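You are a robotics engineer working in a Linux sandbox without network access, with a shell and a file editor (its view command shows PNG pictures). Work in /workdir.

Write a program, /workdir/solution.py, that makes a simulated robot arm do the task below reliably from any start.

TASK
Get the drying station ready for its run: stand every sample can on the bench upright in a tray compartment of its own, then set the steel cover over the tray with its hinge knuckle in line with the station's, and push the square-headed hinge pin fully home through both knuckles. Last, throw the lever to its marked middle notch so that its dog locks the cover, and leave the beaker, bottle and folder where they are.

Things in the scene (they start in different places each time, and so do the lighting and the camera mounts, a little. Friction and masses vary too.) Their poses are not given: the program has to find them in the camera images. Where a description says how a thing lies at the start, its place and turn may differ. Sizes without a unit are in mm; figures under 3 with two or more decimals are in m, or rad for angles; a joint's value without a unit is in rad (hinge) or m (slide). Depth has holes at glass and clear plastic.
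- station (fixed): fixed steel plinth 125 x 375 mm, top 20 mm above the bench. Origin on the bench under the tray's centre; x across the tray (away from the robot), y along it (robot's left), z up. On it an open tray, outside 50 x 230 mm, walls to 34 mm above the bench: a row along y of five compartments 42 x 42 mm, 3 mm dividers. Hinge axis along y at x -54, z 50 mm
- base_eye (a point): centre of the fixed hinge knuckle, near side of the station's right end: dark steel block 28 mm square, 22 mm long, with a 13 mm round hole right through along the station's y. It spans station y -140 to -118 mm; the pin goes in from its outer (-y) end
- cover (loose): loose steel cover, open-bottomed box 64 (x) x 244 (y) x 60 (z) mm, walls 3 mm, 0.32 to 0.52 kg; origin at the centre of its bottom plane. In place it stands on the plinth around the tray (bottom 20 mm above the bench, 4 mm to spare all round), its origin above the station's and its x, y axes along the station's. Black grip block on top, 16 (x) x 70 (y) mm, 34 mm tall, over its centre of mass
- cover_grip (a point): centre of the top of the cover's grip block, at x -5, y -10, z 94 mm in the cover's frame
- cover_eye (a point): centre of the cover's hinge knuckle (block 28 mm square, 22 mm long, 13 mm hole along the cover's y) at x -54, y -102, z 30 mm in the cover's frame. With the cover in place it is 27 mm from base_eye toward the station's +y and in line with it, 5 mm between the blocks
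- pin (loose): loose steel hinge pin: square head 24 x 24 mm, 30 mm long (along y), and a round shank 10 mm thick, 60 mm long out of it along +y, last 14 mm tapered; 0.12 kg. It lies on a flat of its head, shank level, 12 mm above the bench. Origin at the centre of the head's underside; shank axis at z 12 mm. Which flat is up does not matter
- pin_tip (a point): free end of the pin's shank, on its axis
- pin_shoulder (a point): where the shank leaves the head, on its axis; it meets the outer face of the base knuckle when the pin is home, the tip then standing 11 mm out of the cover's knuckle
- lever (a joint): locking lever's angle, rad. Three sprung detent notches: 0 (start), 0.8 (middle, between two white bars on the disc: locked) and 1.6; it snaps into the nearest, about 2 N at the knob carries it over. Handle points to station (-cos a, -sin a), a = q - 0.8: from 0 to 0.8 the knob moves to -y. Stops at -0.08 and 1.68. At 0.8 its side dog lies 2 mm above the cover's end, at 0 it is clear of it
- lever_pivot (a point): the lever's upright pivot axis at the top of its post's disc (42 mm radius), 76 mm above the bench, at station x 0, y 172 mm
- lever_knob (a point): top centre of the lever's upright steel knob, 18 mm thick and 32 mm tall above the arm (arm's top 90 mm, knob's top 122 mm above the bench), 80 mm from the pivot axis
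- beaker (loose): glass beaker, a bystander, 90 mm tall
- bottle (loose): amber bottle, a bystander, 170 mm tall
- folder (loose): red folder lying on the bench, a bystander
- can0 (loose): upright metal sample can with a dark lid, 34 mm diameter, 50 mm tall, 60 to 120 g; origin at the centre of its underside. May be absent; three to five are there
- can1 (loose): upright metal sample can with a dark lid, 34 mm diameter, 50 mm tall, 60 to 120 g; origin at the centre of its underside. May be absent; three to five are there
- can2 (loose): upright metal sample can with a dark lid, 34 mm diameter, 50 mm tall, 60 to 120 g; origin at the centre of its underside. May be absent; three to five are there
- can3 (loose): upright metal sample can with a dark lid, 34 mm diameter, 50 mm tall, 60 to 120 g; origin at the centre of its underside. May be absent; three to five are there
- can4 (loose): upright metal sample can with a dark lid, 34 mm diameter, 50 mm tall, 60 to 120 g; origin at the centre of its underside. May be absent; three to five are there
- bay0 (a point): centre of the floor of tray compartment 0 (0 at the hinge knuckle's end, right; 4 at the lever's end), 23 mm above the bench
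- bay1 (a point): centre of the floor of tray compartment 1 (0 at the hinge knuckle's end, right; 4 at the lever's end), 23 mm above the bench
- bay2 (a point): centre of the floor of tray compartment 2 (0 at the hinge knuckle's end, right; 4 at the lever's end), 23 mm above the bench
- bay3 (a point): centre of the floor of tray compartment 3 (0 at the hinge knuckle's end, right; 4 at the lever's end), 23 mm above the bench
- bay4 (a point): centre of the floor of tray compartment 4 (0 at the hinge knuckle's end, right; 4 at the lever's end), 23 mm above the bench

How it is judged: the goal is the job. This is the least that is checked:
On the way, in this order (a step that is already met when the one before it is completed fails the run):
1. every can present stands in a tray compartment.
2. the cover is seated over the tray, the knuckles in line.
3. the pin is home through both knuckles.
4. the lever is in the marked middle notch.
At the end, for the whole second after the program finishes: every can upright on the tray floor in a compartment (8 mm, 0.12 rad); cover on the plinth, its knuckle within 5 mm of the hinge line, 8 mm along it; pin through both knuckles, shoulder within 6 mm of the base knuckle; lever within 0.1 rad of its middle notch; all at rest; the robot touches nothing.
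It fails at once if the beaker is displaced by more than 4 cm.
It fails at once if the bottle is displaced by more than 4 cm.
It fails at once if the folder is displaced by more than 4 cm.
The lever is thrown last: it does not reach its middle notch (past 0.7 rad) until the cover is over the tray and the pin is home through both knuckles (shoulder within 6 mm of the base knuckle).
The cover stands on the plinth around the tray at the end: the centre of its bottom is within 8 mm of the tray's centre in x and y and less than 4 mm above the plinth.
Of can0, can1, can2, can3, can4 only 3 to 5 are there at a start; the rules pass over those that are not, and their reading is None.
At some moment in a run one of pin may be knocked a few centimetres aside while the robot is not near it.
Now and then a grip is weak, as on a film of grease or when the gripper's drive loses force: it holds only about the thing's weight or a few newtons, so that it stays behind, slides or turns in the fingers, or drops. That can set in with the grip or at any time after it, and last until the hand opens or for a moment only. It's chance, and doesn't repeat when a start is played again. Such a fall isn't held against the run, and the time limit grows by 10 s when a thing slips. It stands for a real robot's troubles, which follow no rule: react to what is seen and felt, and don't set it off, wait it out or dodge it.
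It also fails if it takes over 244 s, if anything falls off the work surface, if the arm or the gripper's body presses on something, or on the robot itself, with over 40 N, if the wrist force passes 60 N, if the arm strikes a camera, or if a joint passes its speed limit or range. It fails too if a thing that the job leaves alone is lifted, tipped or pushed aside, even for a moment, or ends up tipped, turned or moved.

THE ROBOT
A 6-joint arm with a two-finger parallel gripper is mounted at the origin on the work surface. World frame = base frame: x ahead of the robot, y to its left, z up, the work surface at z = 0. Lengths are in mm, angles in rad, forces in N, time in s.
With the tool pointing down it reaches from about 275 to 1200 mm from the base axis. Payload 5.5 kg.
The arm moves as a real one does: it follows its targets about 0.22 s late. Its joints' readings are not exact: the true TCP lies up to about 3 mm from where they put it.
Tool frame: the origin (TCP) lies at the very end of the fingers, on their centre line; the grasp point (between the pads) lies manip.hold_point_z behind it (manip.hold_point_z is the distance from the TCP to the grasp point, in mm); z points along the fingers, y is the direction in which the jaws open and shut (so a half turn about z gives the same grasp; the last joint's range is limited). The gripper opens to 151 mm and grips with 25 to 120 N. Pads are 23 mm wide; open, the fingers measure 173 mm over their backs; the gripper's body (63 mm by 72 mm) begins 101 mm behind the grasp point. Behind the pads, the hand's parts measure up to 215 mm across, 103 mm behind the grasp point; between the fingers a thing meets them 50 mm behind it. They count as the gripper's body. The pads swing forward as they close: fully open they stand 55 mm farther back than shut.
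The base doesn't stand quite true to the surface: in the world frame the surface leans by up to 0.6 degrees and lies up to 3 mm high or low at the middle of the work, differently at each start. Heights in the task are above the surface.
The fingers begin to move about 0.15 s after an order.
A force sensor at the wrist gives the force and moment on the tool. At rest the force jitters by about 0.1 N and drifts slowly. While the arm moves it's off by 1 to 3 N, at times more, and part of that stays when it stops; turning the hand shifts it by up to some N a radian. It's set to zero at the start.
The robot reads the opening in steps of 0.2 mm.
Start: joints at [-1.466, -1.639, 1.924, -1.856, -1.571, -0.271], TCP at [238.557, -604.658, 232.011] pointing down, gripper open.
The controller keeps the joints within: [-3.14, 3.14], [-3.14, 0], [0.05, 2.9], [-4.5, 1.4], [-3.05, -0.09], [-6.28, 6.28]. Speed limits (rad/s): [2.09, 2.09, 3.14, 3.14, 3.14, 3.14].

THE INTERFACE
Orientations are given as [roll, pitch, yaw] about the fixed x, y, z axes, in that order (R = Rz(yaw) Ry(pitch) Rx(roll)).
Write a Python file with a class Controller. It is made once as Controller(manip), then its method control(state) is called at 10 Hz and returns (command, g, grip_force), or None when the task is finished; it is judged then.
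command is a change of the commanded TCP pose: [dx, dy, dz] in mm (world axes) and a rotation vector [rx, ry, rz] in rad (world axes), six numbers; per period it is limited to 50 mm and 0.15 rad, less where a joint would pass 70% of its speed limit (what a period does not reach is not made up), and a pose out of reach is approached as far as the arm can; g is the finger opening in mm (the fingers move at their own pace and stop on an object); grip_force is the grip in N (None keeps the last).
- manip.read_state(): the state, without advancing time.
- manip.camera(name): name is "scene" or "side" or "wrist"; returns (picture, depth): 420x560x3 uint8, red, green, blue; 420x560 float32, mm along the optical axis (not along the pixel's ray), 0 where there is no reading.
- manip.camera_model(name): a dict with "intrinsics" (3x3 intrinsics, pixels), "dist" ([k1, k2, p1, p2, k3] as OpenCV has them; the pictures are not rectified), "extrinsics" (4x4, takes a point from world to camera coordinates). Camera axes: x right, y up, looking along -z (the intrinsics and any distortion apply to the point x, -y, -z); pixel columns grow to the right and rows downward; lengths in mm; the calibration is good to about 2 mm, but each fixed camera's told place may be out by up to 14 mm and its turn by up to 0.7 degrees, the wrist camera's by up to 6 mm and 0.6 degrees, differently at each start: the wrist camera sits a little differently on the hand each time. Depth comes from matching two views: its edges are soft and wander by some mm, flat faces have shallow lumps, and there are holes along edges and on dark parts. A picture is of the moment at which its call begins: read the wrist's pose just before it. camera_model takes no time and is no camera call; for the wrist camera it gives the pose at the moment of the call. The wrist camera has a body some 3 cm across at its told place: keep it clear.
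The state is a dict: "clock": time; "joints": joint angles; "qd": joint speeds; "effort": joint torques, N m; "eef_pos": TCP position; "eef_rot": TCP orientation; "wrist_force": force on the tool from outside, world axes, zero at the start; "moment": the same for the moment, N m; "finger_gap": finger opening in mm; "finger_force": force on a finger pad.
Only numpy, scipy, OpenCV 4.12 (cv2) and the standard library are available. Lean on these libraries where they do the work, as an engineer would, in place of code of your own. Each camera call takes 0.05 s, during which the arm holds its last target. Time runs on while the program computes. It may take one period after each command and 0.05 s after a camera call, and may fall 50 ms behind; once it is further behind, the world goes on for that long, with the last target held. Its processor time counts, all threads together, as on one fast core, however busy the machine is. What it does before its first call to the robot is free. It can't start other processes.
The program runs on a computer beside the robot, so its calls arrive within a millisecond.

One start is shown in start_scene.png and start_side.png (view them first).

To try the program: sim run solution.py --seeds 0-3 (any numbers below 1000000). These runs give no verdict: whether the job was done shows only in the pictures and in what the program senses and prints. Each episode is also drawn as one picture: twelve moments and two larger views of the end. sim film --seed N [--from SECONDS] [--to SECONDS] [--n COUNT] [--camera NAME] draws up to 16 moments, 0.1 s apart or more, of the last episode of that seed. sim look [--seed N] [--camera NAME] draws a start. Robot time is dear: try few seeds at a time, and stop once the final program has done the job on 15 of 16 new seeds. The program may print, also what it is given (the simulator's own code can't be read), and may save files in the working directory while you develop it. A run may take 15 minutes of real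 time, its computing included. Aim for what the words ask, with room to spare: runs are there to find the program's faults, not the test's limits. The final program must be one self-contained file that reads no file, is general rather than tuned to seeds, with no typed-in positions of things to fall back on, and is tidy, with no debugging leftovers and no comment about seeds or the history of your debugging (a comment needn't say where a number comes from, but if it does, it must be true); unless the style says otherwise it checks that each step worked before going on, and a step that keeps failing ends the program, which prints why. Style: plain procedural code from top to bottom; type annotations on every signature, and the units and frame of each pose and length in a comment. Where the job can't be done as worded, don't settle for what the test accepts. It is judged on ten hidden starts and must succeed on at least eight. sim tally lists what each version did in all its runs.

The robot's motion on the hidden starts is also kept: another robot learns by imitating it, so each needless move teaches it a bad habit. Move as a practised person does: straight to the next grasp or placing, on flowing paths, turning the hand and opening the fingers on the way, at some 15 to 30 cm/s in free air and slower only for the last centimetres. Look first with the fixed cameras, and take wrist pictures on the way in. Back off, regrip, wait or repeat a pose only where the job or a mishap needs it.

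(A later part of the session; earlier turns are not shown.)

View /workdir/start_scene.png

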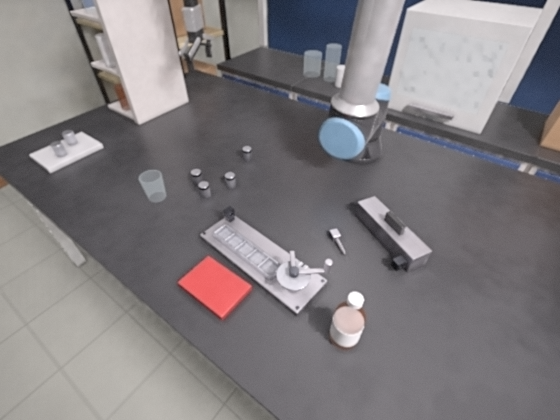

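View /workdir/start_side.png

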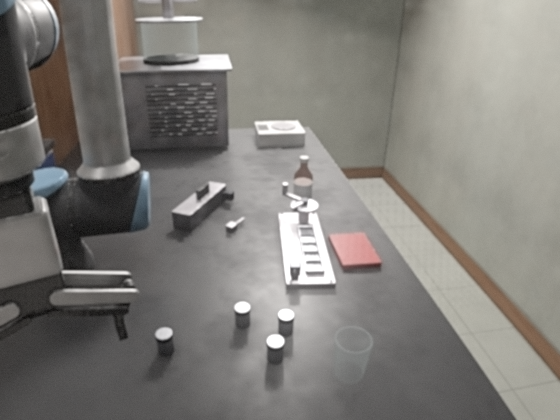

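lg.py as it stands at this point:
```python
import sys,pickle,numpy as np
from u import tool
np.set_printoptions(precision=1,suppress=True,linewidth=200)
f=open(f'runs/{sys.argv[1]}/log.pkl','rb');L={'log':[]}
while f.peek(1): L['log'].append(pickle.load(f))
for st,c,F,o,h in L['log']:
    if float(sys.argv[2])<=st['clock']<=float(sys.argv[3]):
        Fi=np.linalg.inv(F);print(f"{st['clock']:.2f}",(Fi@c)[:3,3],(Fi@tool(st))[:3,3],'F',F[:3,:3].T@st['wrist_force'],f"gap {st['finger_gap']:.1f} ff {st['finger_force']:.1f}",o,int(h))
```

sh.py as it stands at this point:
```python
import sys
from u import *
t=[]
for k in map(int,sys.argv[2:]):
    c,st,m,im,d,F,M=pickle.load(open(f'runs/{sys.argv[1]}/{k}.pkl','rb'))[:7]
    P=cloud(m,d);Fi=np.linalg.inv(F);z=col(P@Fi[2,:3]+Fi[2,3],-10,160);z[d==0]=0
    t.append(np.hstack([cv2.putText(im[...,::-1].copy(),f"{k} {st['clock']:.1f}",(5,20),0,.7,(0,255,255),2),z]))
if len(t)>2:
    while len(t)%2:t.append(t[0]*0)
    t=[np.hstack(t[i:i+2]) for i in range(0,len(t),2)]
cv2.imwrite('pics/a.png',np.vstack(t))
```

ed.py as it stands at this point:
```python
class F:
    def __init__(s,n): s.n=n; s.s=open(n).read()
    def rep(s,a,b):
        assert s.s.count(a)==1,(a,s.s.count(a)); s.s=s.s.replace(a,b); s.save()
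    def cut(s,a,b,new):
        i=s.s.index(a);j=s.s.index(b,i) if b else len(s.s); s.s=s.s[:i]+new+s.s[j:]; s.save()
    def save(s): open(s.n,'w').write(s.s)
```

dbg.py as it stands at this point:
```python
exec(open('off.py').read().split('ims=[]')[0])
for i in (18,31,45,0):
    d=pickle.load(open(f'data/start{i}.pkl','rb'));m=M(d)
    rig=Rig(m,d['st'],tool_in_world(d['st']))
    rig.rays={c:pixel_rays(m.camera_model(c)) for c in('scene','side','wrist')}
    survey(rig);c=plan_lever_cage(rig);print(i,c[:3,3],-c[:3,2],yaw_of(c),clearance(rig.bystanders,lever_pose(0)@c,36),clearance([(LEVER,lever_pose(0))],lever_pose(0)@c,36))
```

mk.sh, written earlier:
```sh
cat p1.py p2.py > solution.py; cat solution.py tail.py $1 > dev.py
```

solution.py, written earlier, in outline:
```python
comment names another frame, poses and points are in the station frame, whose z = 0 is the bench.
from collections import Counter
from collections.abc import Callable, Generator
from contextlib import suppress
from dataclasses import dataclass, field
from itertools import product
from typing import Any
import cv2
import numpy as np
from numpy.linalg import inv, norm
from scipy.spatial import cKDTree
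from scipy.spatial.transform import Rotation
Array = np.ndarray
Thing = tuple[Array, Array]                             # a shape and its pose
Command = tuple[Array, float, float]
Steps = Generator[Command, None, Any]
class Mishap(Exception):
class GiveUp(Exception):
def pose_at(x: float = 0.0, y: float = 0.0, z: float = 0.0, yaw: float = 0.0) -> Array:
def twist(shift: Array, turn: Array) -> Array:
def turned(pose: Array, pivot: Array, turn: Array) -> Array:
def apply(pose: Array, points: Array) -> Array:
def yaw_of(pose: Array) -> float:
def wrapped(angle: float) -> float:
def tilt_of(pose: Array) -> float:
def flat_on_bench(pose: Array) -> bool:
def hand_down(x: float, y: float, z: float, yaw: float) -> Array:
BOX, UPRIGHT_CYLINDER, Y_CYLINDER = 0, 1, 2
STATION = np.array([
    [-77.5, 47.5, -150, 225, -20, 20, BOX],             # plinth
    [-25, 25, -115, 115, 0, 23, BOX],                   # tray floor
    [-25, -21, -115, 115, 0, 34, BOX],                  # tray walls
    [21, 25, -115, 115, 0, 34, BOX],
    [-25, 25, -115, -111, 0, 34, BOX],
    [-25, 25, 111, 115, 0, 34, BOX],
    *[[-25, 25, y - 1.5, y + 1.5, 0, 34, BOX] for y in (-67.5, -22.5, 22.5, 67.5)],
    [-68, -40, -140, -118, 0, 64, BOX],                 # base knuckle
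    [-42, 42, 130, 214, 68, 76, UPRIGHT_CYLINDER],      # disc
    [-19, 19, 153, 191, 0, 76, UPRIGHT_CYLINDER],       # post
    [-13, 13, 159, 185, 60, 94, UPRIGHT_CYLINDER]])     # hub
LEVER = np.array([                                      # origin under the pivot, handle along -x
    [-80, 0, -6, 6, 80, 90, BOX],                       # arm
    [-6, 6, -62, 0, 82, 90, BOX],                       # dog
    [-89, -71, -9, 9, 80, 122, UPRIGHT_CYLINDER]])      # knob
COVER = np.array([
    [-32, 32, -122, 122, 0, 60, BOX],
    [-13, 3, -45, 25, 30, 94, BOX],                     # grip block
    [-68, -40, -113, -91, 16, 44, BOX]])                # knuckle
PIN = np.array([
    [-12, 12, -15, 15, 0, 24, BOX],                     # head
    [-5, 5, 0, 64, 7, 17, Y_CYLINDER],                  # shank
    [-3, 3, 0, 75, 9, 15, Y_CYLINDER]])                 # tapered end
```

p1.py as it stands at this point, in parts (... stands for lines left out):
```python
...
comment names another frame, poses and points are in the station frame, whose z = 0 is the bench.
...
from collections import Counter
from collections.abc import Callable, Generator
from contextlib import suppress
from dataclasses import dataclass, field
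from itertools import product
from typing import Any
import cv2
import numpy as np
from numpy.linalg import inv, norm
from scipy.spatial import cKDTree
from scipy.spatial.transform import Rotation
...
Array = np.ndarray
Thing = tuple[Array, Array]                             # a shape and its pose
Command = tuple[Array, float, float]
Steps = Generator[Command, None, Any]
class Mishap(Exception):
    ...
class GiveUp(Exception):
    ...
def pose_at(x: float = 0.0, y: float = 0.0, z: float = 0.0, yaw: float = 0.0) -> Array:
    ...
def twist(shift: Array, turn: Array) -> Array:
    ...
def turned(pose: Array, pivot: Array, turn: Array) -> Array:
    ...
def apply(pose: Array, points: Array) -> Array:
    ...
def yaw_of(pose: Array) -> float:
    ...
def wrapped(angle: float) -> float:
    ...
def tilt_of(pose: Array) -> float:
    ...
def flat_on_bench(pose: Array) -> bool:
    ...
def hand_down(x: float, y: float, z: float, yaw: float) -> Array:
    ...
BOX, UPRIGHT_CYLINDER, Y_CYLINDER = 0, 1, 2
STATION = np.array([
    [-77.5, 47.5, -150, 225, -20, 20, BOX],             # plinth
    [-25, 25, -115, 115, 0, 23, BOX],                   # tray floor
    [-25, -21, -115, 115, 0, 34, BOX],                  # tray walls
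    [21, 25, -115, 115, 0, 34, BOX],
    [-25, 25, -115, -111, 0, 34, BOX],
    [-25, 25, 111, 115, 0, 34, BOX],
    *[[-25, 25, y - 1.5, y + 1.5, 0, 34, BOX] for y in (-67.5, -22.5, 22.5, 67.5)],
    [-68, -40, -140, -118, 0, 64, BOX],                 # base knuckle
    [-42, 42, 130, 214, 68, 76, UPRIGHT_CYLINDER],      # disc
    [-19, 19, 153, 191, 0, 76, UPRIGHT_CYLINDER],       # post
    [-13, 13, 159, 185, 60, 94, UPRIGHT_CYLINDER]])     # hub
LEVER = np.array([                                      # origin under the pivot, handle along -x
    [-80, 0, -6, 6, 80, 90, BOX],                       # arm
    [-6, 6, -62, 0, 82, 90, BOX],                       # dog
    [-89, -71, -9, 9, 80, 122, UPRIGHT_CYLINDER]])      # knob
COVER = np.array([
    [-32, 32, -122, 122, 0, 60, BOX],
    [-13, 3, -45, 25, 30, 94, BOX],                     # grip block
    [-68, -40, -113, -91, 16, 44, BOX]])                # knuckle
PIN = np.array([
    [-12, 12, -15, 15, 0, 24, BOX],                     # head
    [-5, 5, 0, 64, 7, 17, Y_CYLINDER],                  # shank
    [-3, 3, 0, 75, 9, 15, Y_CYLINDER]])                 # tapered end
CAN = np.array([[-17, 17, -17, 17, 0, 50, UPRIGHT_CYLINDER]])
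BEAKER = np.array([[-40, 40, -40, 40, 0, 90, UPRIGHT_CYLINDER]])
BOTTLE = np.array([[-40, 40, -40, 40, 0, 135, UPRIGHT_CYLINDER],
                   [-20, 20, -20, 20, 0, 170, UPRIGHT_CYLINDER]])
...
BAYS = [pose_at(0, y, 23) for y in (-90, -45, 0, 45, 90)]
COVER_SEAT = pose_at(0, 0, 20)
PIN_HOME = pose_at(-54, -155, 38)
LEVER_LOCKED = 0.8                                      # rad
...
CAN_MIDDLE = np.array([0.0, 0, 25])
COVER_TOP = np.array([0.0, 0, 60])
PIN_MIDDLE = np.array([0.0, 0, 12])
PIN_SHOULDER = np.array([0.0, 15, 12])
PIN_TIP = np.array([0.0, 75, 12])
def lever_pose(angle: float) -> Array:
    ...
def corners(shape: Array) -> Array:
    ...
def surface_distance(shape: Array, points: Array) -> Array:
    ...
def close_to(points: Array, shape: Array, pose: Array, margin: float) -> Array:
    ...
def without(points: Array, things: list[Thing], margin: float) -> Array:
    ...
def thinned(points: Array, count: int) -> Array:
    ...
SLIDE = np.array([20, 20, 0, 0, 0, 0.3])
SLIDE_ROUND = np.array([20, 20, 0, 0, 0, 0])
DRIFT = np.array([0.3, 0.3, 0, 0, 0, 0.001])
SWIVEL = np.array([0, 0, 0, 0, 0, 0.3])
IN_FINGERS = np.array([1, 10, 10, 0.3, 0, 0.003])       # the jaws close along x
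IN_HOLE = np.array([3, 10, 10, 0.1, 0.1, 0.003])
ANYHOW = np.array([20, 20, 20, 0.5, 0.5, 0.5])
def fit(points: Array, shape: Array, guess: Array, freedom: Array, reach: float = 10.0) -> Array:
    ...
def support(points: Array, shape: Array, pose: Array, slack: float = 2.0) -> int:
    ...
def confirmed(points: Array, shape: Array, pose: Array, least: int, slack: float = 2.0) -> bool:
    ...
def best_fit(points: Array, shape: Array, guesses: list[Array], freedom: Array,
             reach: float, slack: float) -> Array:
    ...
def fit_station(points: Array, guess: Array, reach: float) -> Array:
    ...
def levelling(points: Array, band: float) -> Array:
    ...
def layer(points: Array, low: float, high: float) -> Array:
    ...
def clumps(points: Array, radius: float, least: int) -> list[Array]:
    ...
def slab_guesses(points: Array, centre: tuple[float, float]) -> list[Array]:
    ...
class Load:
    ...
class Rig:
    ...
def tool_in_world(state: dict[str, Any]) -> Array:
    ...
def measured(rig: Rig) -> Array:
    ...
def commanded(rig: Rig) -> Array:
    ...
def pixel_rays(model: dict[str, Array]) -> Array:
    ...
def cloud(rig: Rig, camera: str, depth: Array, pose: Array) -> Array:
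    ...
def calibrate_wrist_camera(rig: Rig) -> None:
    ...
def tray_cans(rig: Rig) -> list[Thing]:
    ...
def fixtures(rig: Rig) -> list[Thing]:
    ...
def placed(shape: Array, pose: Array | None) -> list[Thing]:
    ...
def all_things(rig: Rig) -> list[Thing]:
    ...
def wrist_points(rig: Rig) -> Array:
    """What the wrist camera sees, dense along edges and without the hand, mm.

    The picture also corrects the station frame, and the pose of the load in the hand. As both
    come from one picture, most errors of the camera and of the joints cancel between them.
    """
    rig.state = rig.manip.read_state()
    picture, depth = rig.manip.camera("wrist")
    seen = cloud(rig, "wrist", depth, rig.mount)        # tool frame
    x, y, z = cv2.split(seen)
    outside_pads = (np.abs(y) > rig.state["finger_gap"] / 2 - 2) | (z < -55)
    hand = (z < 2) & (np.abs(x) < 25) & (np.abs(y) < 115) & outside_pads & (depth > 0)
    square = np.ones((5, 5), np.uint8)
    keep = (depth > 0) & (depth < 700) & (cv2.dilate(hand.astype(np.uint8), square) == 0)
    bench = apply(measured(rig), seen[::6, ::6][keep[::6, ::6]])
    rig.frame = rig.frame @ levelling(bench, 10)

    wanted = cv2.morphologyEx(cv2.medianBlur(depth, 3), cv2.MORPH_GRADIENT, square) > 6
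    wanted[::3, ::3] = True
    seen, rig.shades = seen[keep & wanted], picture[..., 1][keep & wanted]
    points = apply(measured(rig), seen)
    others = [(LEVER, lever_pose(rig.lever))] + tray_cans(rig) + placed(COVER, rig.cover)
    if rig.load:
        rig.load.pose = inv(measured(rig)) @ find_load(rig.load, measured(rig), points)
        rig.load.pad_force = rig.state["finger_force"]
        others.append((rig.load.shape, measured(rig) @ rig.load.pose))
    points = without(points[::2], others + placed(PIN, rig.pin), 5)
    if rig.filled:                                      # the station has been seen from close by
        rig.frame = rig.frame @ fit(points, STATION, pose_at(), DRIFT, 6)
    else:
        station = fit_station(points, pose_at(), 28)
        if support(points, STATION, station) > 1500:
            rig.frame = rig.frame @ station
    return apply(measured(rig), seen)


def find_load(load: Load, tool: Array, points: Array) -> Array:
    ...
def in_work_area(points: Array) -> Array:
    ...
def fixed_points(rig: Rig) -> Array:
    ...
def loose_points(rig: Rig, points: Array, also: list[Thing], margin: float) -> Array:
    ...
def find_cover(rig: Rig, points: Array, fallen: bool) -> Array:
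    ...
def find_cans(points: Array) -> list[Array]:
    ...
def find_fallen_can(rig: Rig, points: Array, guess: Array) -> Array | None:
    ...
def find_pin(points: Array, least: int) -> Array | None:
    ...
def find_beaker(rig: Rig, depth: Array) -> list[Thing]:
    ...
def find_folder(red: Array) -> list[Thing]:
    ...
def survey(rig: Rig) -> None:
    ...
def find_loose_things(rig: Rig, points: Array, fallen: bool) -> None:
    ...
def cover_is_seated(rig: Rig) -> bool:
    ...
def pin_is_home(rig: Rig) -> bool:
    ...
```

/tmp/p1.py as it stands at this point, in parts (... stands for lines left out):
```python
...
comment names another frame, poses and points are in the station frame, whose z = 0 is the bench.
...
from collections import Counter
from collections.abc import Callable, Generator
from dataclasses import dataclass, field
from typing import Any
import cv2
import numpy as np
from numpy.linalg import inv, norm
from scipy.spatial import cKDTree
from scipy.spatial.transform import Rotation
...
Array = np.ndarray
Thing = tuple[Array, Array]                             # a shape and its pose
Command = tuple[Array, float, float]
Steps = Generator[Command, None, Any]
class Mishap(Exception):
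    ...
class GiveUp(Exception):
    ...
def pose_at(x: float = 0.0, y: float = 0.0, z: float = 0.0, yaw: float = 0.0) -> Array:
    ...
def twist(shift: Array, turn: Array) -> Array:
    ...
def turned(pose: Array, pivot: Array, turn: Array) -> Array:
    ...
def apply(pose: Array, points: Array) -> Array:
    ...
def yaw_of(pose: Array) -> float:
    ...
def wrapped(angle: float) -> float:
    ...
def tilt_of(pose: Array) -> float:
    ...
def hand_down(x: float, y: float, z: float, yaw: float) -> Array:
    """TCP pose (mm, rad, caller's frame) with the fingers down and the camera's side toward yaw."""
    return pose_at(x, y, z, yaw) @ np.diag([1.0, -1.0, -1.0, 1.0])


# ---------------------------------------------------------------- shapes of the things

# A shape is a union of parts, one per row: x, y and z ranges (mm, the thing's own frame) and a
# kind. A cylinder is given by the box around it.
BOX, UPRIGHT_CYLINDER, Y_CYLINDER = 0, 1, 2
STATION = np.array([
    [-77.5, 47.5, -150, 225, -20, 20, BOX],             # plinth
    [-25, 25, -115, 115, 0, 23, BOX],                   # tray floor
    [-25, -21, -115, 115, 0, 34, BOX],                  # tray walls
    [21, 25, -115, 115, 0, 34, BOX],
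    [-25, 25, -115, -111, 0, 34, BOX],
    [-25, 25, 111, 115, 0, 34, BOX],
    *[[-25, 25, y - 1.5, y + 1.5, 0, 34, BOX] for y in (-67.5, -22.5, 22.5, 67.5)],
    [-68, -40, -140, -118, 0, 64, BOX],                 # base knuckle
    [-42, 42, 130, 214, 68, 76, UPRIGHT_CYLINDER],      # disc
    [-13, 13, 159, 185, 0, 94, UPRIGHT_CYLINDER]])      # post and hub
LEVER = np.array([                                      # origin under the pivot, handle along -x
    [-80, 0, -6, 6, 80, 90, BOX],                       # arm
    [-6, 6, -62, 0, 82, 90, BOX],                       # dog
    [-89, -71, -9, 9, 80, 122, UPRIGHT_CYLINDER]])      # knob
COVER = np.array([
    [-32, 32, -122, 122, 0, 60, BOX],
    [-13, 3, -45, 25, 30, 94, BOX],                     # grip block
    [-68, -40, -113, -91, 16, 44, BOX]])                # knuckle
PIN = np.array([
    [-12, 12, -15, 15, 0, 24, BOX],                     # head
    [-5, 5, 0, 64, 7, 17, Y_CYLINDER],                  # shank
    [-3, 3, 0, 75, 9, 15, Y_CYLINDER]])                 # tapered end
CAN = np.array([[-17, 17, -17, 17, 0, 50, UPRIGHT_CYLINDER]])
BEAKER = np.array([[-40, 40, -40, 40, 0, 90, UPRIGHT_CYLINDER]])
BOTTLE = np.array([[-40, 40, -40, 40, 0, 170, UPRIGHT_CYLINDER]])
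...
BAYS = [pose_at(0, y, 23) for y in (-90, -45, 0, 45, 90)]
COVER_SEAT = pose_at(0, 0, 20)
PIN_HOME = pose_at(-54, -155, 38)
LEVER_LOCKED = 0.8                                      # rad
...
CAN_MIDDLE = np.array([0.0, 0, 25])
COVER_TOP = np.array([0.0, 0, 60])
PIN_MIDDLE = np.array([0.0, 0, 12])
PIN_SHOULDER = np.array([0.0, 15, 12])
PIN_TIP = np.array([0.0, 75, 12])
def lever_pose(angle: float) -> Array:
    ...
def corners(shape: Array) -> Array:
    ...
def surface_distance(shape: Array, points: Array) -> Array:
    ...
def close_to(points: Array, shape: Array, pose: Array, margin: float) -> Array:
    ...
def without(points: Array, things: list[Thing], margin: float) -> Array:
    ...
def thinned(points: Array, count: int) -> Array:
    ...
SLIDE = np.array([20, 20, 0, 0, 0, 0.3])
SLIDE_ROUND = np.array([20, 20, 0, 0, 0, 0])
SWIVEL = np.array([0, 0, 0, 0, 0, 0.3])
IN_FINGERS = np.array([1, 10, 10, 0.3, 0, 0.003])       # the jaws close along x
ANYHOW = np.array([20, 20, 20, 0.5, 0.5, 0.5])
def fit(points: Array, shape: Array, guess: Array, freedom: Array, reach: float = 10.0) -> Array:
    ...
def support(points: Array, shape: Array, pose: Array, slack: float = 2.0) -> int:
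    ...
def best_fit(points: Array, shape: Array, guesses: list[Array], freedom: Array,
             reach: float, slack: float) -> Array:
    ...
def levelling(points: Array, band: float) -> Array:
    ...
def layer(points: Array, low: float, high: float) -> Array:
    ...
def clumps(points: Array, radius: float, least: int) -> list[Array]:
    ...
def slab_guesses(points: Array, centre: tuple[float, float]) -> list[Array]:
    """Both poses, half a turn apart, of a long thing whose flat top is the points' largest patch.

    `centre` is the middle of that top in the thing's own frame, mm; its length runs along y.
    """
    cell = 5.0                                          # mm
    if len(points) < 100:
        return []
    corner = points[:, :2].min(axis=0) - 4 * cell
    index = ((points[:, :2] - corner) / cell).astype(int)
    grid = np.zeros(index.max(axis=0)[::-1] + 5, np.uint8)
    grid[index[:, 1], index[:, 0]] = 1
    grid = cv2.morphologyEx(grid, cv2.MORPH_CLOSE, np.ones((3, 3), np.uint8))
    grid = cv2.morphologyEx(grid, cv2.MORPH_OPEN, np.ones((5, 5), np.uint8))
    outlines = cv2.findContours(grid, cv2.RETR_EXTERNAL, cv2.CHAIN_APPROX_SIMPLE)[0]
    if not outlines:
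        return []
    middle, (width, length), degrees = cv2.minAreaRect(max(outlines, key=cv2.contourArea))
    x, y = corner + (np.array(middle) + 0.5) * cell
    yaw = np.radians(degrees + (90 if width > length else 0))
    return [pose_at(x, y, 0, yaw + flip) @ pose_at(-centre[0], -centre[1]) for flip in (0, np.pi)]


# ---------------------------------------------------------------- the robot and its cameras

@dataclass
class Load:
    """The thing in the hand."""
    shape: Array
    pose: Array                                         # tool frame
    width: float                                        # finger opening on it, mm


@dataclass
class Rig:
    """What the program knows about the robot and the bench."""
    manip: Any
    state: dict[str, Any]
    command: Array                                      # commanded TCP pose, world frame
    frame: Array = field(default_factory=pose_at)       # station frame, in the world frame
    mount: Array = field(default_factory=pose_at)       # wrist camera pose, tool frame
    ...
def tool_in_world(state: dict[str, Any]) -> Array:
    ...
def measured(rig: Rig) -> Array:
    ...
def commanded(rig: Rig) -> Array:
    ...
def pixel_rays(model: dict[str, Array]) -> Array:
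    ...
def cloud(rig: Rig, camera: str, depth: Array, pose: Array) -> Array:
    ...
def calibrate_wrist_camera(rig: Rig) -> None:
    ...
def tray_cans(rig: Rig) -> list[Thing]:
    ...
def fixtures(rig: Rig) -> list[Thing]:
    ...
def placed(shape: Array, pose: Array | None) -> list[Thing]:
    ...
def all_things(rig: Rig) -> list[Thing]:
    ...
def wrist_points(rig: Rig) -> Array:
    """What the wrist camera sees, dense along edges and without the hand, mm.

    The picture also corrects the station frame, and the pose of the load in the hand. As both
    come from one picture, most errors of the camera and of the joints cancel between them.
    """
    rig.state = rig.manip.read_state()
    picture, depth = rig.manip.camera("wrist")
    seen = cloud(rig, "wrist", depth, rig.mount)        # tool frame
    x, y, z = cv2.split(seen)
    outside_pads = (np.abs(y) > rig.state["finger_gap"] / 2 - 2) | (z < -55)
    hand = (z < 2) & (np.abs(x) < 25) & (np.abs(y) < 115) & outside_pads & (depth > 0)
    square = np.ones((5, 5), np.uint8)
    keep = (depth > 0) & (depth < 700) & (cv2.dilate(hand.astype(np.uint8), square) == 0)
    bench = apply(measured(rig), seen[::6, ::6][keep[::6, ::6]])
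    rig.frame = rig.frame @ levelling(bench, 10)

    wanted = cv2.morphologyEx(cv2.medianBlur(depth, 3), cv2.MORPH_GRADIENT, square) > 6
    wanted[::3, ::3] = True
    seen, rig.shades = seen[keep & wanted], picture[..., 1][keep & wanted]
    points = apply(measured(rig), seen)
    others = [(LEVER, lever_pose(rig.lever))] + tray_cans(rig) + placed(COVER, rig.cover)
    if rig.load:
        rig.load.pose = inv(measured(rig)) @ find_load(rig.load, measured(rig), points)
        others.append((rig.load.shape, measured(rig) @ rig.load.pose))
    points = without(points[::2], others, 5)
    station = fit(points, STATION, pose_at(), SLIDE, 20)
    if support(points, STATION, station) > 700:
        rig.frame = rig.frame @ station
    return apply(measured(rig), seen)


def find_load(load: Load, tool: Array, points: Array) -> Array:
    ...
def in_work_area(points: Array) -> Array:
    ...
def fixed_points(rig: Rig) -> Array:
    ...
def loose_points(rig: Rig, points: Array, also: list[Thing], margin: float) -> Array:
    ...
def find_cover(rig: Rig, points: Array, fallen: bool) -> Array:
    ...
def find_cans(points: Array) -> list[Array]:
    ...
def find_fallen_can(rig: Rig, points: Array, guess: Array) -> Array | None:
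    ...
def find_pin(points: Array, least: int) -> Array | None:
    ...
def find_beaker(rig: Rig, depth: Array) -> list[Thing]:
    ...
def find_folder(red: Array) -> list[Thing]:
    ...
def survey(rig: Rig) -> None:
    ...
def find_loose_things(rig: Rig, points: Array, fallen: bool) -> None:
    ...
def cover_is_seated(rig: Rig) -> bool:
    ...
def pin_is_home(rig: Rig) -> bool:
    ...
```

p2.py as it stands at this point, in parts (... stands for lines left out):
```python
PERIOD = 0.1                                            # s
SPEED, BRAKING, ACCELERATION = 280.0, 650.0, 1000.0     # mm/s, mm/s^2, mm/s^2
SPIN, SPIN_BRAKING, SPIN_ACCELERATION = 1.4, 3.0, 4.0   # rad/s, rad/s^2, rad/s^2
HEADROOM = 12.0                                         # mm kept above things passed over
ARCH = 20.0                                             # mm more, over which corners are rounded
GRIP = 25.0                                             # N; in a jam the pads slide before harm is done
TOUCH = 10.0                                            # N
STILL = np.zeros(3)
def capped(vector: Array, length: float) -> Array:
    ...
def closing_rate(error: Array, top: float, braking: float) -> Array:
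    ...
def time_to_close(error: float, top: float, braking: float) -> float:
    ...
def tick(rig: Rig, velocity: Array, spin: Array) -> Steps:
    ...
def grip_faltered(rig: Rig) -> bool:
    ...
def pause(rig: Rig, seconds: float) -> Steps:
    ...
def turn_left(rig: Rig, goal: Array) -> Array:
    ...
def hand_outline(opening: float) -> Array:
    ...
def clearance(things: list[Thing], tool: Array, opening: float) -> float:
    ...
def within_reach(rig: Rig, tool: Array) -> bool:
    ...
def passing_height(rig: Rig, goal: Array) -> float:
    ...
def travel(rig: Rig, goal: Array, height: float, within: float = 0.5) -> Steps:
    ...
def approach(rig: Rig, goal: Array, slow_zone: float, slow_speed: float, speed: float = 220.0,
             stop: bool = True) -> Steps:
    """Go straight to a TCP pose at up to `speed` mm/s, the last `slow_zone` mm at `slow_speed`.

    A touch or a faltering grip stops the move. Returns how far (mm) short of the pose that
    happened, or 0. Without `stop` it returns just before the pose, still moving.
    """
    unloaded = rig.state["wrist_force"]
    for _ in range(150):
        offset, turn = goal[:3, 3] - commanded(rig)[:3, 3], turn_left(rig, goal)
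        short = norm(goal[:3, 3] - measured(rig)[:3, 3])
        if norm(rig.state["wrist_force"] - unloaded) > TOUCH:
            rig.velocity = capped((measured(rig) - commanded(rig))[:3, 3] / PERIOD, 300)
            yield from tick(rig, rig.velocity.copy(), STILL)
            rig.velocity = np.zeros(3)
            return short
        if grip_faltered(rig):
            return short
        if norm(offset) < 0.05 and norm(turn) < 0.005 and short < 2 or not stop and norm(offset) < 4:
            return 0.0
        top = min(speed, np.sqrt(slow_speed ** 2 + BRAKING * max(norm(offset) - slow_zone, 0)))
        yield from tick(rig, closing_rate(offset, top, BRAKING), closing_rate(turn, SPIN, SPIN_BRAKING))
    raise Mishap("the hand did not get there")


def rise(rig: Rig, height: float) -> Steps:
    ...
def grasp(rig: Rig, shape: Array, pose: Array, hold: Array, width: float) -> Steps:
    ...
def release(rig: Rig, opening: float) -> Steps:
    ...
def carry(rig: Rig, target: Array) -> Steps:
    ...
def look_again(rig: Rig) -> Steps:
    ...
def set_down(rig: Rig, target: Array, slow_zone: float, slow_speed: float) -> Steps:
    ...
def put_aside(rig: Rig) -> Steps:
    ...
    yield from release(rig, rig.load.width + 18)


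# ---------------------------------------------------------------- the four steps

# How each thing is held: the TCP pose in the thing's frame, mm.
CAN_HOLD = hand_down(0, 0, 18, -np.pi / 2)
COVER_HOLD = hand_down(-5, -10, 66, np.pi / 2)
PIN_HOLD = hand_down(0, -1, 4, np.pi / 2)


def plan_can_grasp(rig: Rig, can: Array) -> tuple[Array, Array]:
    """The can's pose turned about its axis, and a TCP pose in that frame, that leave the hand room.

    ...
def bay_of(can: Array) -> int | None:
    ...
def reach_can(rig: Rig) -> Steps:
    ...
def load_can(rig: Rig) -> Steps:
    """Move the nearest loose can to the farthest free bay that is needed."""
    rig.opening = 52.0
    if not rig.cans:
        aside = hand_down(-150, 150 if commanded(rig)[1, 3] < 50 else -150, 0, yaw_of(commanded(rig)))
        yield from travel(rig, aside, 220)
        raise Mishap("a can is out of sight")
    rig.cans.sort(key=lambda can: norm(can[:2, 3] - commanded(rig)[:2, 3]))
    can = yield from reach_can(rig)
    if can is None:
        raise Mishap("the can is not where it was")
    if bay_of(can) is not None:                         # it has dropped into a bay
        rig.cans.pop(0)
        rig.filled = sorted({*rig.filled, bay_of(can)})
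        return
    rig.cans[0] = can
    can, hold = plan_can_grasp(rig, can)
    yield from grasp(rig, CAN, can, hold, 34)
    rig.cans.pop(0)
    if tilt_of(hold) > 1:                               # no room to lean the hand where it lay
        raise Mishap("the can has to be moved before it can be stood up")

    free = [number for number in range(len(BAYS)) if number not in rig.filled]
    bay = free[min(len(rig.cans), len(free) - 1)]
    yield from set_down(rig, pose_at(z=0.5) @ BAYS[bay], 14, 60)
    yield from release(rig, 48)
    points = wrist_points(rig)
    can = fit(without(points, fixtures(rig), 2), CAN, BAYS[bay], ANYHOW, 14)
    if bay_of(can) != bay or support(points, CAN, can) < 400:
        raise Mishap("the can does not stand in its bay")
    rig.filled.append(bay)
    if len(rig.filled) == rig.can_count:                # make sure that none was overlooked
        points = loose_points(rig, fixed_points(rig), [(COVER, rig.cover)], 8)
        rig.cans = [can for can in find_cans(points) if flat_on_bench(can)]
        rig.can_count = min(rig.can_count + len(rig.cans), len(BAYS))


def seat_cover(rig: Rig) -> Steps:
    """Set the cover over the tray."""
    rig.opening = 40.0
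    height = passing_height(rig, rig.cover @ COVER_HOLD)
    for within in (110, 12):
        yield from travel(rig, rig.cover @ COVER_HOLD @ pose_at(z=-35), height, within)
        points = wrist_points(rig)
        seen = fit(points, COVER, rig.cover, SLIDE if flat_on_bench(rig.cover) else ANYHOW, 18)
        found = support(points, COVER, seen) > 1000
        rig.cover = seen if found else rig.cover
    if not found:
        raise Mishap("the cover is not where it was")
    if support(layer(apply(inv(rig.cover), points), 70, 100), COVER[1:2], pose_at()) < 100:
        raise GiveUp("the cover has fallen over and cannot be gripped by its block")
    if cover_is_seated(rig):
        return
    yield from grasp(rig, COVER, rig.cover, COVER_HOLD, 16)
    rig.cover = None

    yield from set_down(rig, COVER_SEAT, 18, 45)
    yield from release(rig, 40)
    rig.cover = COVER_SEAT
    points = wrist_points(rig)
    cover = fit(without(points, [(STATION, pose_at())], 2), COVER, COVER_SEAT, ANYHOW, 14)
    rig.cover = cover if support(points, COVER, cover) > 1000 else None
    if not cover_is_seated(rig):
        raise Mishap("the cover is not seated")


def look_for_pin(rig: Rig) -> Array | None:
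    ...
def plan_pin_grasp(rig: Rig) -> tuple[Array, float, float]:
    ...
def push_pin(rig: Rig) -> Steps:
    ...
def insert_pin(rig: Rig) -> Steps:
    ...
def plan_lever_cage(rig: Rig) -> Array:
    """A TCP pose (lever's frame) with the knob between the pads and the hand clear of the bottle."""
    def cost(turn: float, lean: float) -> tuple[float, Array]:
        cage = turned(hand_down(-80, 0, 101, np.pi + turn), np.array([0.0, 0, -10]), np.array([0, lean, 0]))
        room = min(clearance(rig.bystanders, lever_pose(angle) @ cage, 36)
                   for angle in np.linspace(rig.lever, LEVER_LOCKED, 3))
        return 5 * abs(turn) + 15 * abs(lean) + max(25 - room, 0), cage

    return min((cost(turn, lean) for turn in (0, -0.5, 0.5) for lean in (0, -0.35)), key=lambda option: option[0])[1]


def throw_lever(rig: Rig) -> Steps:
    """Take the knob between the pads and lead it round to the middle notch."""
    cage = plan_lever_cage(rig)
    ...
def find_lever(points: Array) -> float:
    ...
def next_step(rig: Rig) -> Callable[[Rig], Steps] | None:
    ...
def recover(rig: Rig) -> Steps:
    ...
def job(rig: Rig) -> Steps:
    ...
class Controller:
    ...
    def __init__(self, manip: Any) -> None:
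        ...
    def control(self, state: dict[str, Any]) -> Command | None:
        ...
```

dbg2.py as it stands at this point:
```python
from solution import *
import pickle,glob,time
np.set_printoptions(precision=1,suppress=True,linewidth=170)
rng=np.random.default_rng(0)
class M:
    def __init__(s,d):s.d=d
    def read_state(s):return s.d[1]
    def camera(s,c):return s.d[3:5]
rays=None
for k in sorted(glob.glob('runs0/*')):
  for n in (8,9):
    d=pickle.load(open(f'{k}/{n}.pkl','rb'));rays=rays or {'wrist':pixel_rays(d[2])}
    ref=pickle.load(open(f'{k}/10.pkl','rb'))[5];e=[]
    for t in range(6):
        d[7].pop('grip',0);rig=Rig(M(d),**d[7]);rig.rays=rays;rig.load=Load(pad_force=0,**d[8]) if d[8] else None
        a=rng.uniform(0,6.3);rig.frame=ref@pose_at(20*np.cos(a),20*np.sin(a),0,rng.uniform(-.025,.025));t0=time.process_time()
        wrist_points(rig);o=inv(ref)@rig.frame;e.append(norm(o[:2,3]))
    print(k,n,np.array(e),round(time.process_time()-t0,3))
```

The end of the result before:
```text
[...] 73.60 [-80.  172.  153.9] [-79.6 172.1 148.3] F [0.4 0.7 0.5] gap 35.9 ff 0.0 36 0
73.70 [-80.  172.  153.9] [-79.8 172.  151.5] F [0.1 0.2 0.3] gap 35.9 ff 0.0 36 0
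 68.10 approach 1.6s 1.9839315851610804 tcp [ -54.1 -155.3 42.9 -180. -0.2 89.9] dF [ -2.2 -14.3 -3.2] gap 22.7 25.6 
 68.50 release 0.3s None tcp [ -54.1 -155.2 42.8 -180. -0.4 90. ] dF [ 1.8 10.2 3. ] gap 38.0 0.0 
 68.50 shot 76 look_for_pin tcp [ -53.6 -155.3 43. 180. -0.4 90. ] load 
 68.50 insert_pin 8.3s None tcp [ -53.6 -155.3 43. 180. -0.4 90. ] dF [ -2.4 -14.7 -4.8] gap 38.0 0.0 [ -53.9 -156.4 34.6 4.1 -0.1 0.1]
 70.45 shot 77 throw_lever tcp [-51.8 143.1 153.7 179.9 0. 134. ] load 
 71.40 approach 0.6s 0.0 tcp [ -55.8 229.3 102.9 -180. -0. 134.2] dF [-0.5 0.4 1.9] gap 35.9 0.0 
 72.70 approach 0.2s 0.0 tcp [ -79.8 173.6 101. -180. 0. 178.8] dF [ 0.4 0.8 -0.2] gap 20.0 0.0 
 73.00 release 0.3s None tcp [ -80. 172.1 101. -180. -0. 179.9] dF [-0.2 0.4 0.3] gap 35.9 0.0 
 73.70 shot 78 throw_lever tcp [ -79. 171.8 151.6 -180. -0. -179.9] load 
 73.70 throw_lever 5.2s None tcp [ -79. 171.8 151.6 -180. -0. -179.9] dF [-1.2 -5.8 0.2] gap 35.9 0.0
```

```bash
cd /workdir; awk '$1<9' runs/1115512/ev.txt | tail -n 42| cut -c1-200; python3 lg.py 1115512 6 7.6; python3 sh.py 1115512 8 9 10 11
```

View /workdir/pics/a.png

```text
  1.60 shot 6 reach_can tcp [-316.  -361.1  108.2  180.    -0.   -90. ] frame [670.7 -19.5   4.5   0.1  -0.5  -4.8] load 
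  1.60    sup confirmed CAN 790 [-297.4 -319.1    0.     0.     0.     0. ]
  1.60    conf True 840
  1.60 plan tcp [-297.4 -319.1   18.   180.     0.   -90. ] lean 0.0
  2.55 approach 0.7s 0.0 tcp [-297.5 -319.1   19.4  180.     0.   -90. ] dF [ 0.1 -0.7 -1.2] gap 52.0 0.0 cover  pin 
  2.95 grasp 1.4s None tcp [-297.2 -319.4   18.3 -180.    -0.   -90. ] dF [0.3 2.1 6.5] gap 32.8 25.5 cover  pin 
  3.35    sup confirmed CAN 1235 [-296.9 -318.5   29.6    1.    -0.    -0. ]
  3.35    conf True 1275
  3.35    sup wrist_points STATION 319 [11.9 -6.6  0.   0.   0.  -1.4]
  3.35 shot 7 carry tcp [-297.3 -319.3   48.7 -180.     0.   -90. ] frame [670.7 -19.5   4.1   0.1  -0.5  -4.8] load [  -0.4   -0.5   19.  -180.    -0.9  -90. ]
  5.00    sup confirmed CAN 1178 [-86.8 -30.8  85.4   0.5  -0.2   0. ]
  5.00    conf True 1222
  5.00    sup wrist_points STATION 5536 [ 7.7 -2.9  0.   0.   0.  -1.3]
  5.00 shot 8 carry tcp [ -93.8  -30.7  104.5 -179.8   -0.9  -88.7] frame [678.1 -23.    1.    0.1  -0.3  -6.1] load [   0.    -0.5   19.1 -180.    -1.4  -90. ]
  5.35    sup confirmed CAN 1226 [-43.   38.2  78.7  -0.   -0.1   0.4]
  5.35    conf True 1270
  5.35    sup wrist_points STATION 4521 [ -0.9 -27.4   0.    0.    0.    0. ]
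  5.35 shot 9 carry tcp [ -42.    65.1   97.7 -179.9   -1.2  -89.6] frame [674.3 -50.2   0.4   0.1  -0.3  -6.1] load [   0.1   -0.6   19.  -180.    -1.2  -90. ]
  6.90 approach 0.8s 9.156355787576777 tcp [   3.9   88.7   50.3 -179.6   -1.3  -90. ] dF [-10.8  -1.4  59.2] gap 32.8 32.5 cover  pin 
  7.20    sup confirmed CAN 1186 [ 1.9 90.8 33.7  2.2 -0.1 -0. ]
  7.20    conf True 1328
  7.20    sup wrist_points STATION 4346 [-0.5 18.1  0.   0.   0.  -0. ]
  7.20 shot 10 look_again tcp [   2.5   70.9   51.6 -179.9   -1.2  -90. ] frame [675.7 -32.1   0.1   0.   -0.2  -6.1] load [   0.3   -1.    18.  -180.    -3.3  -90. ]
  7.35    sup confirmed CAN 1178 [ 1.8 72.9 33.9  2.4  0.   0. ]
  7.35    conf True 1320
  7.35    sup wrist_points STATION 5719 [ 0.  10.3  0.   0.   0.   0. ]
  7.35 shot 11 carry tcp [  2.   60.6  51.9 180.   -1.2 -90. ] frame [676.8 -21.8   0.2   0.1  -0.3  -6.1] load [   0.2   -1.2   18.1 -180.    -3.5  -90. ]
  7.40    sup confirmed CAN 1186 [ 1.8 62.4 35.4  2.2  0.  -0. ]
  7.40    conf True 1315
  7.40    sup wrist_points STATION 5706 [-0.   0.   0.   0.   0.   0.1]
  7.40 shot 12 carry tcp [  1.9  60.6  53.2 180.   -1.2 -90.1] frame [676.8 -21.8   0.2   0.   -0.3  -6. ] load [ -0.   -1.1  17.9 180.   -3.4 -90. ]
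  7.55    sup confirmed CAN 1174 [ 2.  62.6 41.   1.8  0.  -0.1]
  7.55    conf True 1238
  7.55    sup wrist_points STATION 5548 [-0.   0.2  0.   0.   0.  -0.2]
  7.55 shot 13 carry tcp [  1.9  60.8  58.8 180.   -1.3 -89.9] frame [676.8 -21.6   0.2   0.   -0.3  -6.2] load [   0.1   -1.1   17.9 -180.    -3.1  -90. ]
  8.40 approach 0.6s 0.0 tcp [ -0.1  88.8  43.3 180.   -3.1 -90. ] dF [-0.2 -0.8 -1.1] gap 32.8 26.0 cover  pin 
  8.70 release 0.3s None tcp [  0.1  88.9  41.5 180.   -3.1 -90. ] dF [0.1 0.2 1. ] gap 48.0 0.0 cover  pin 
  8.70    sup wrist_points STATION 5918 [-0.3 -0.3  0.   0.   0.   0. ]
  8.70 shot 14 load_can tcp [   0.4   89.2   41.8 -180.    -3.1  -90. ] frame [676.5 -21.9  -0.1   0.   -0.3  -6.2] load 
  8.70    sup load_can CAN 1614 [-0.2 90.  22.8  0.9  0.6 -0.2]
  8.70 load_can 8.7s None tcp [   0.4   89.2   41.8 -180.    -3.1  -90. ] dF [-10.8  -1.9  60.1] gap 48.0 0.0 cover  pin 
  8.70 plan tcp [ -85.9 -243.4   18.   180.     0.   -90. ] lean 0.0
6.00 [  0.5  92.2 114. ] [  2.3 110.1 114.3] F [-0.1  0.6  0.3] gap 32.8 ff 25.2 0.0 1
6.10 [  0.1  89.4 107.1] [  1.9 102.5 115.5] F [ 0.  -0.4  0.9] gap 32.8 ff 25.2 0.0 1
6.20 [ 0.  88.8 90.5] [  1.2  96.  112. ] F [-0.8 -0.2  0.8] gap 32.8 ff 25.2 0.0 1
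6.30 [ 0.  89.  74.4] [  0.9  92.2 103.2] F [-0.8 -0.1  0.2] gap 32.8 ff 25.2 0.0 1
6.40 [ 0.1 89.2 62.1] [ 0.5 90.4 90.5] F [-0.  -0.3 -1.1] gap 32.8 ff 25.2 0.0 1
6.50 [ 0.1 89.3 53.6] [ 0.4 89.6 77.3] F [-0.2 -0.5 -1.1] gap 32.8 ff 25.2 0.0 1
6.60 [ 0.1 89.3 47.6] [ 0.1 89.4 65.8] F [-0.2  0.3 -1.5] gap 32.8 ff 25.2 0.0 1
6.70 [ 0.1 89.4 42.5] [ 0.  89.3 56.8] F [-0.5  0.1 -0.7] gap 32.8 ff 25.2 0.0 1
6.80 [ 0.1 89.4 42.5] [ 1.6 89.1 51.6] F [-10.1   0.3  55.4] gap 32.8 ff 31.1 0.0 1
6.90 [ 1.6 89.1 51.6] [ 3.9 88.7 50.3] F [-10.3  -3.   60.2] gap 32.8 ff 32.5 0.0 1
7.00 [ 1.6 89.1 51.6] [ 3.8 88.8 50.8] F [ 1.  -0.1 24.6] gap 32.8 ff 28.6 0.0 1
7.10 [ 1.6 89.1 51.6] [ 3.  89.  51.2] F [1.7 0.1 8.2] gap 32.8 ff 27.0 0.0 1
7.20 [ 1.6 89.1 51.6] [ 2.1 89.1 51.3] F [0.3 0.  2.9] gap 32.8 ff 26.4 0.0 1
7.35 [ 2.  70.9 61.9] [ 1.9 70.9 52. ] F [-0.1  0.  -1.4] gap 32.8 ff 26.0 0.0 1
7.55 [ 1.5 69.1 66.6] [ 2.2 60.9 58.8] F [ 0.6 -1.2 -0.9] gap 32.8 ff 26.0 0.0 1
```

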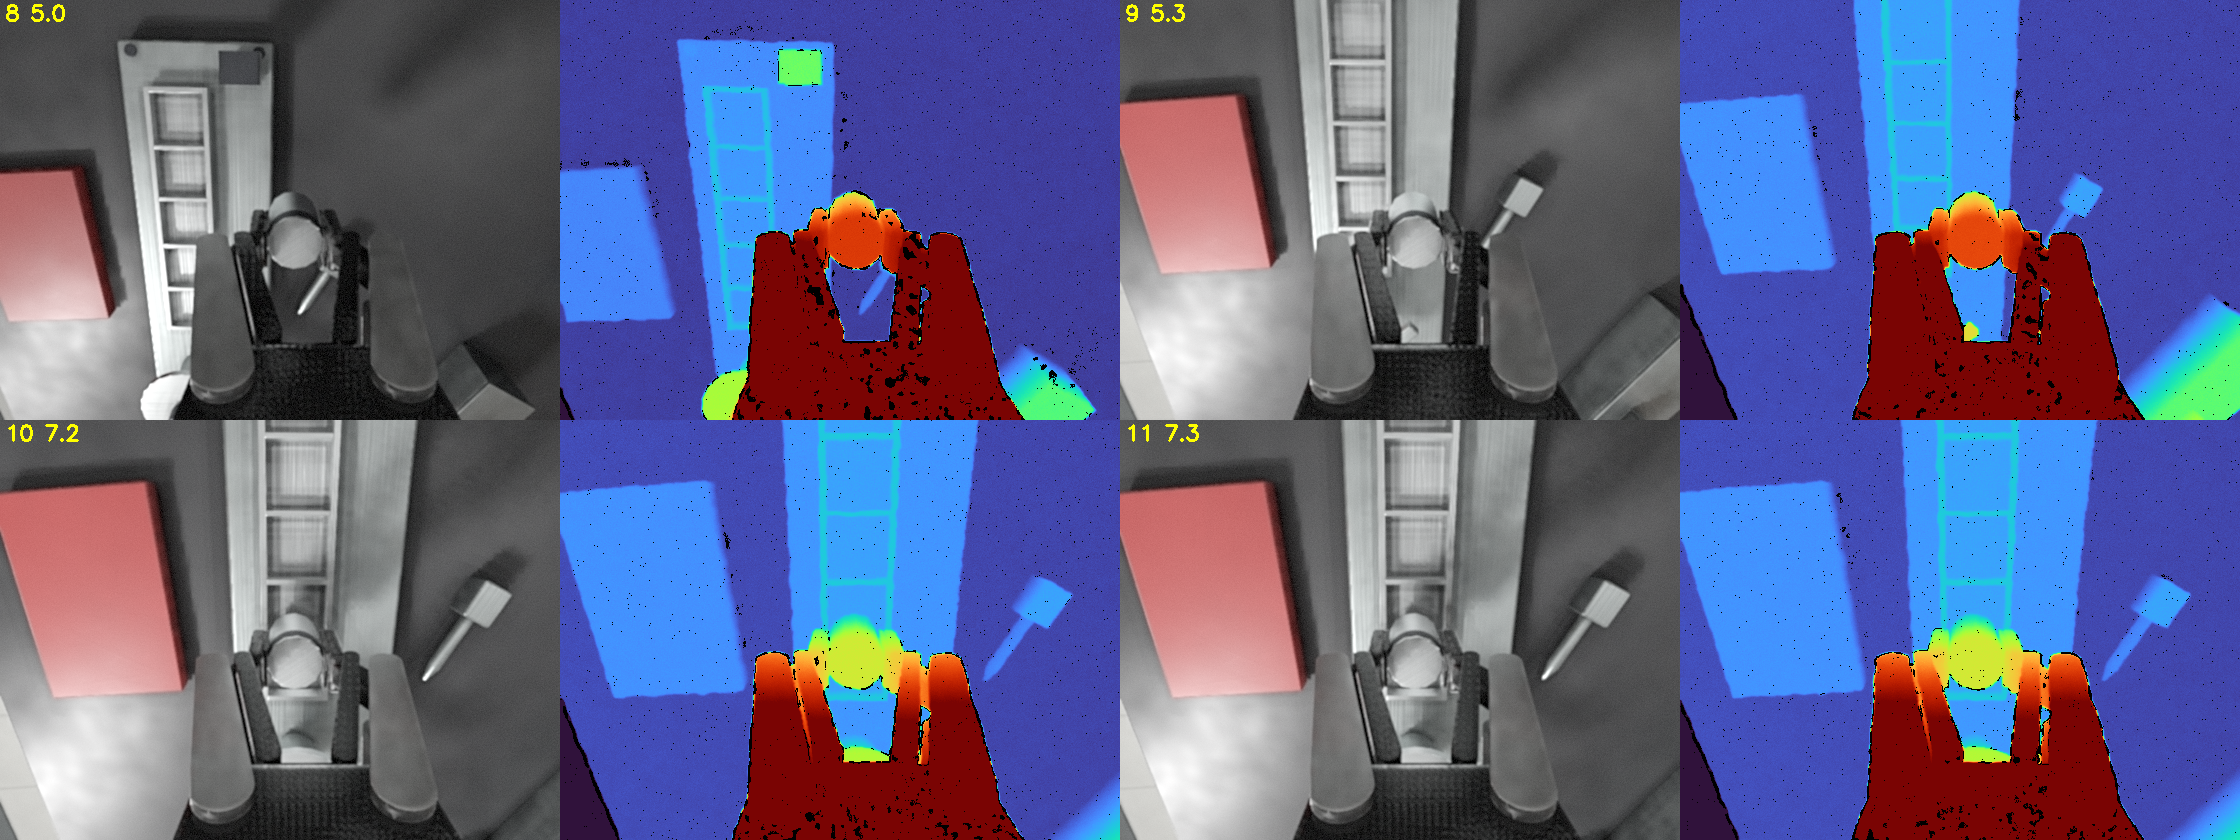

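```bash
cd /workdir; python3 - <<'E'
from ed import F
p=F('p1.py');q=F('p2.py')
p.cut("    if rig.filled:   ","    return apply(measured",'''    if rig.station_seen:
        rig.frame = rig.frame @ fit(points, STATION, pose_at(), DRIFT, 6)
    else:                                               # only its knuckle fixes it along its length
        station = fit_station(points, pose_at(), 28)
        if support(points, STATION, station) > 1500 and confirmed(layer(points, 56, 70), KNUCKLE, station, 40):
            rig.frame, rig.station_seen = rig.frame @ station, True
''')
p.rep("    mount: Array","    station_seen: bool = False                          # by the wrist camera\n    mount: Array")
p.rep("STATION = np.array([\n","KNUCKLE = np.array([[-68, -40, -140, -118, 0, 64, BOX]])   # the station's\nSTATION = np.array([\n")
p.rep("    [-68, -40, -140, -118, 0, 64, BOX],                 # base knuckle\n","    *KNUCKLE,\n")
q.rep('''        if norm(rig.state["wrist_force"] - unloaded) > TOUCH:
''','''        if grip_faltered(rig) and short > 25:
            return short
        if grip_faltered(rig) or norm(rig.state["wrist_force"] - unloaded) > TOUCH:
''')
q.rep('''            return short
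        if grip_faltered(rig):
            return short
''','''            return short
''')
q.rep("BAYS[bay], 14, 60)","BAYS[bay], 16, 35)")
q.rep("COVER_SEAT, 18, 45)","COVER_SEAT, 19, 30)")
q.rep("hand_down(-5, -10, 66,","hand_down(-5, -10, 65,")
q.rep("for lean in (0, -0.35))","for lean in (0, 0.35))")
E
sh mk.sh; export OMP_NUM_THREADS=1; cat > dbg2.py <<'E'
from solution import *
import pickle,glob,time,os
np.set_printoptions(precision=0,suppress=True,linewidth=170)
rng=np.random.default_rng(0)
class M:
    def __init__(s,d):s.d=d
    def read_state(s):return s.d[1]
    def camera(s,c):return s.d[3:5]
rays=None
for k in sorted(glob.glob('runs0/*')+glob.glob('runs/*')):
  ref=pickle.load(open(f'{k}/15.pkl','rb'))[5];out=[]
  for n in (5,6,7,8,9):
    d=pickle.load(open(f'{k}/{n}.pkl','rb'));rays=rays or {'wrist':pixel_rays(d[2])};e=[];d[7].pop('grip',0)
    for t in range(4):
        rig=Rig(M(d),**d[7]);rig.rays=rays;rig.load=Load(**{'pad_force':0,**d[8]}) if d[8] else None
        a=rng.uniform(0,6.3);rig.frame=ref@pose_at(18*np.cos(a),18*np.sin(a),0,rng.uniform(-.025,.025));t0=time.process_time()
        wrist_points(rig);o=inv(ref)@rig.frame;e.append('%.0f'%norm(o[:2,3]) if rig.station_seen else '-')
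    out.append(' '.join(e))
  print(k,out)
E
python3 dbg2.py; python3 dbg.py
```

```text
runs/1108568 ['- - - -', '- - - -', '- - - -', '0 0 0 0', '3 2 2 2']
runs/1115512 ['- - - -', '- - - -', '- - - -', '2 2 2 2', '- - - -']
runs/1126581 ['- - - -', '- - - -', '- - - -', '0 0 0 0', '1 2 2 1']
runs/1138665 ['- - - -', '- - - -', '- - - -', '- - - -', '2 2 2 2']
runs0/1100594 ['- - - -', '- - - -', '- - - -', '1 1 1 1', '2 2 2 2']
runs0/1113531 ['- - - -', '- - - -', '- - - -', '1 1 1 1', '2 1 2 1']
runs0/1122398 ['- - - -', '- - - -', '- - - -', '1 1 1 1', '2 2 2 2']
runs0/1122558 ['- - - -', '- - - -', '- - - -', '1 1 1 1', '- - - -']
runs0/1123361 ['- - - -', '- - - -', '- - - -', '1 1 1 1', '2 2 2 2']
runs0/1124708 ['- - - -', '- - - -', '- - - -', '1 1 1 1', '2 2 2 2']
runs0/1129812 ['- - - -', '- - - -', '- - - -', '1 1 1 1', '3 2 2 2']
runs0/1135464 ['- - - -', '- - - -', '- - - -', '- - - -', '1 1 1 1']
18 [-80.   0. 101.] [-0. -0.  1.] 3.141592653589793 11.29844386951713 8.999999999999986
31 [-80.   0. 101.] [-0. -0.  1.] 2.641592653589793 17.899831985597075 8.999999999999979
45 [-80.   0. 101.] [-0. -0.  1.] 3.141592653589793 27.625101755355736 8.999999999999986
0 [-80.   0. 101.] [-0. -0.  1.] 3.141592653589793 53.634821567347764 8.999999999999986
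```

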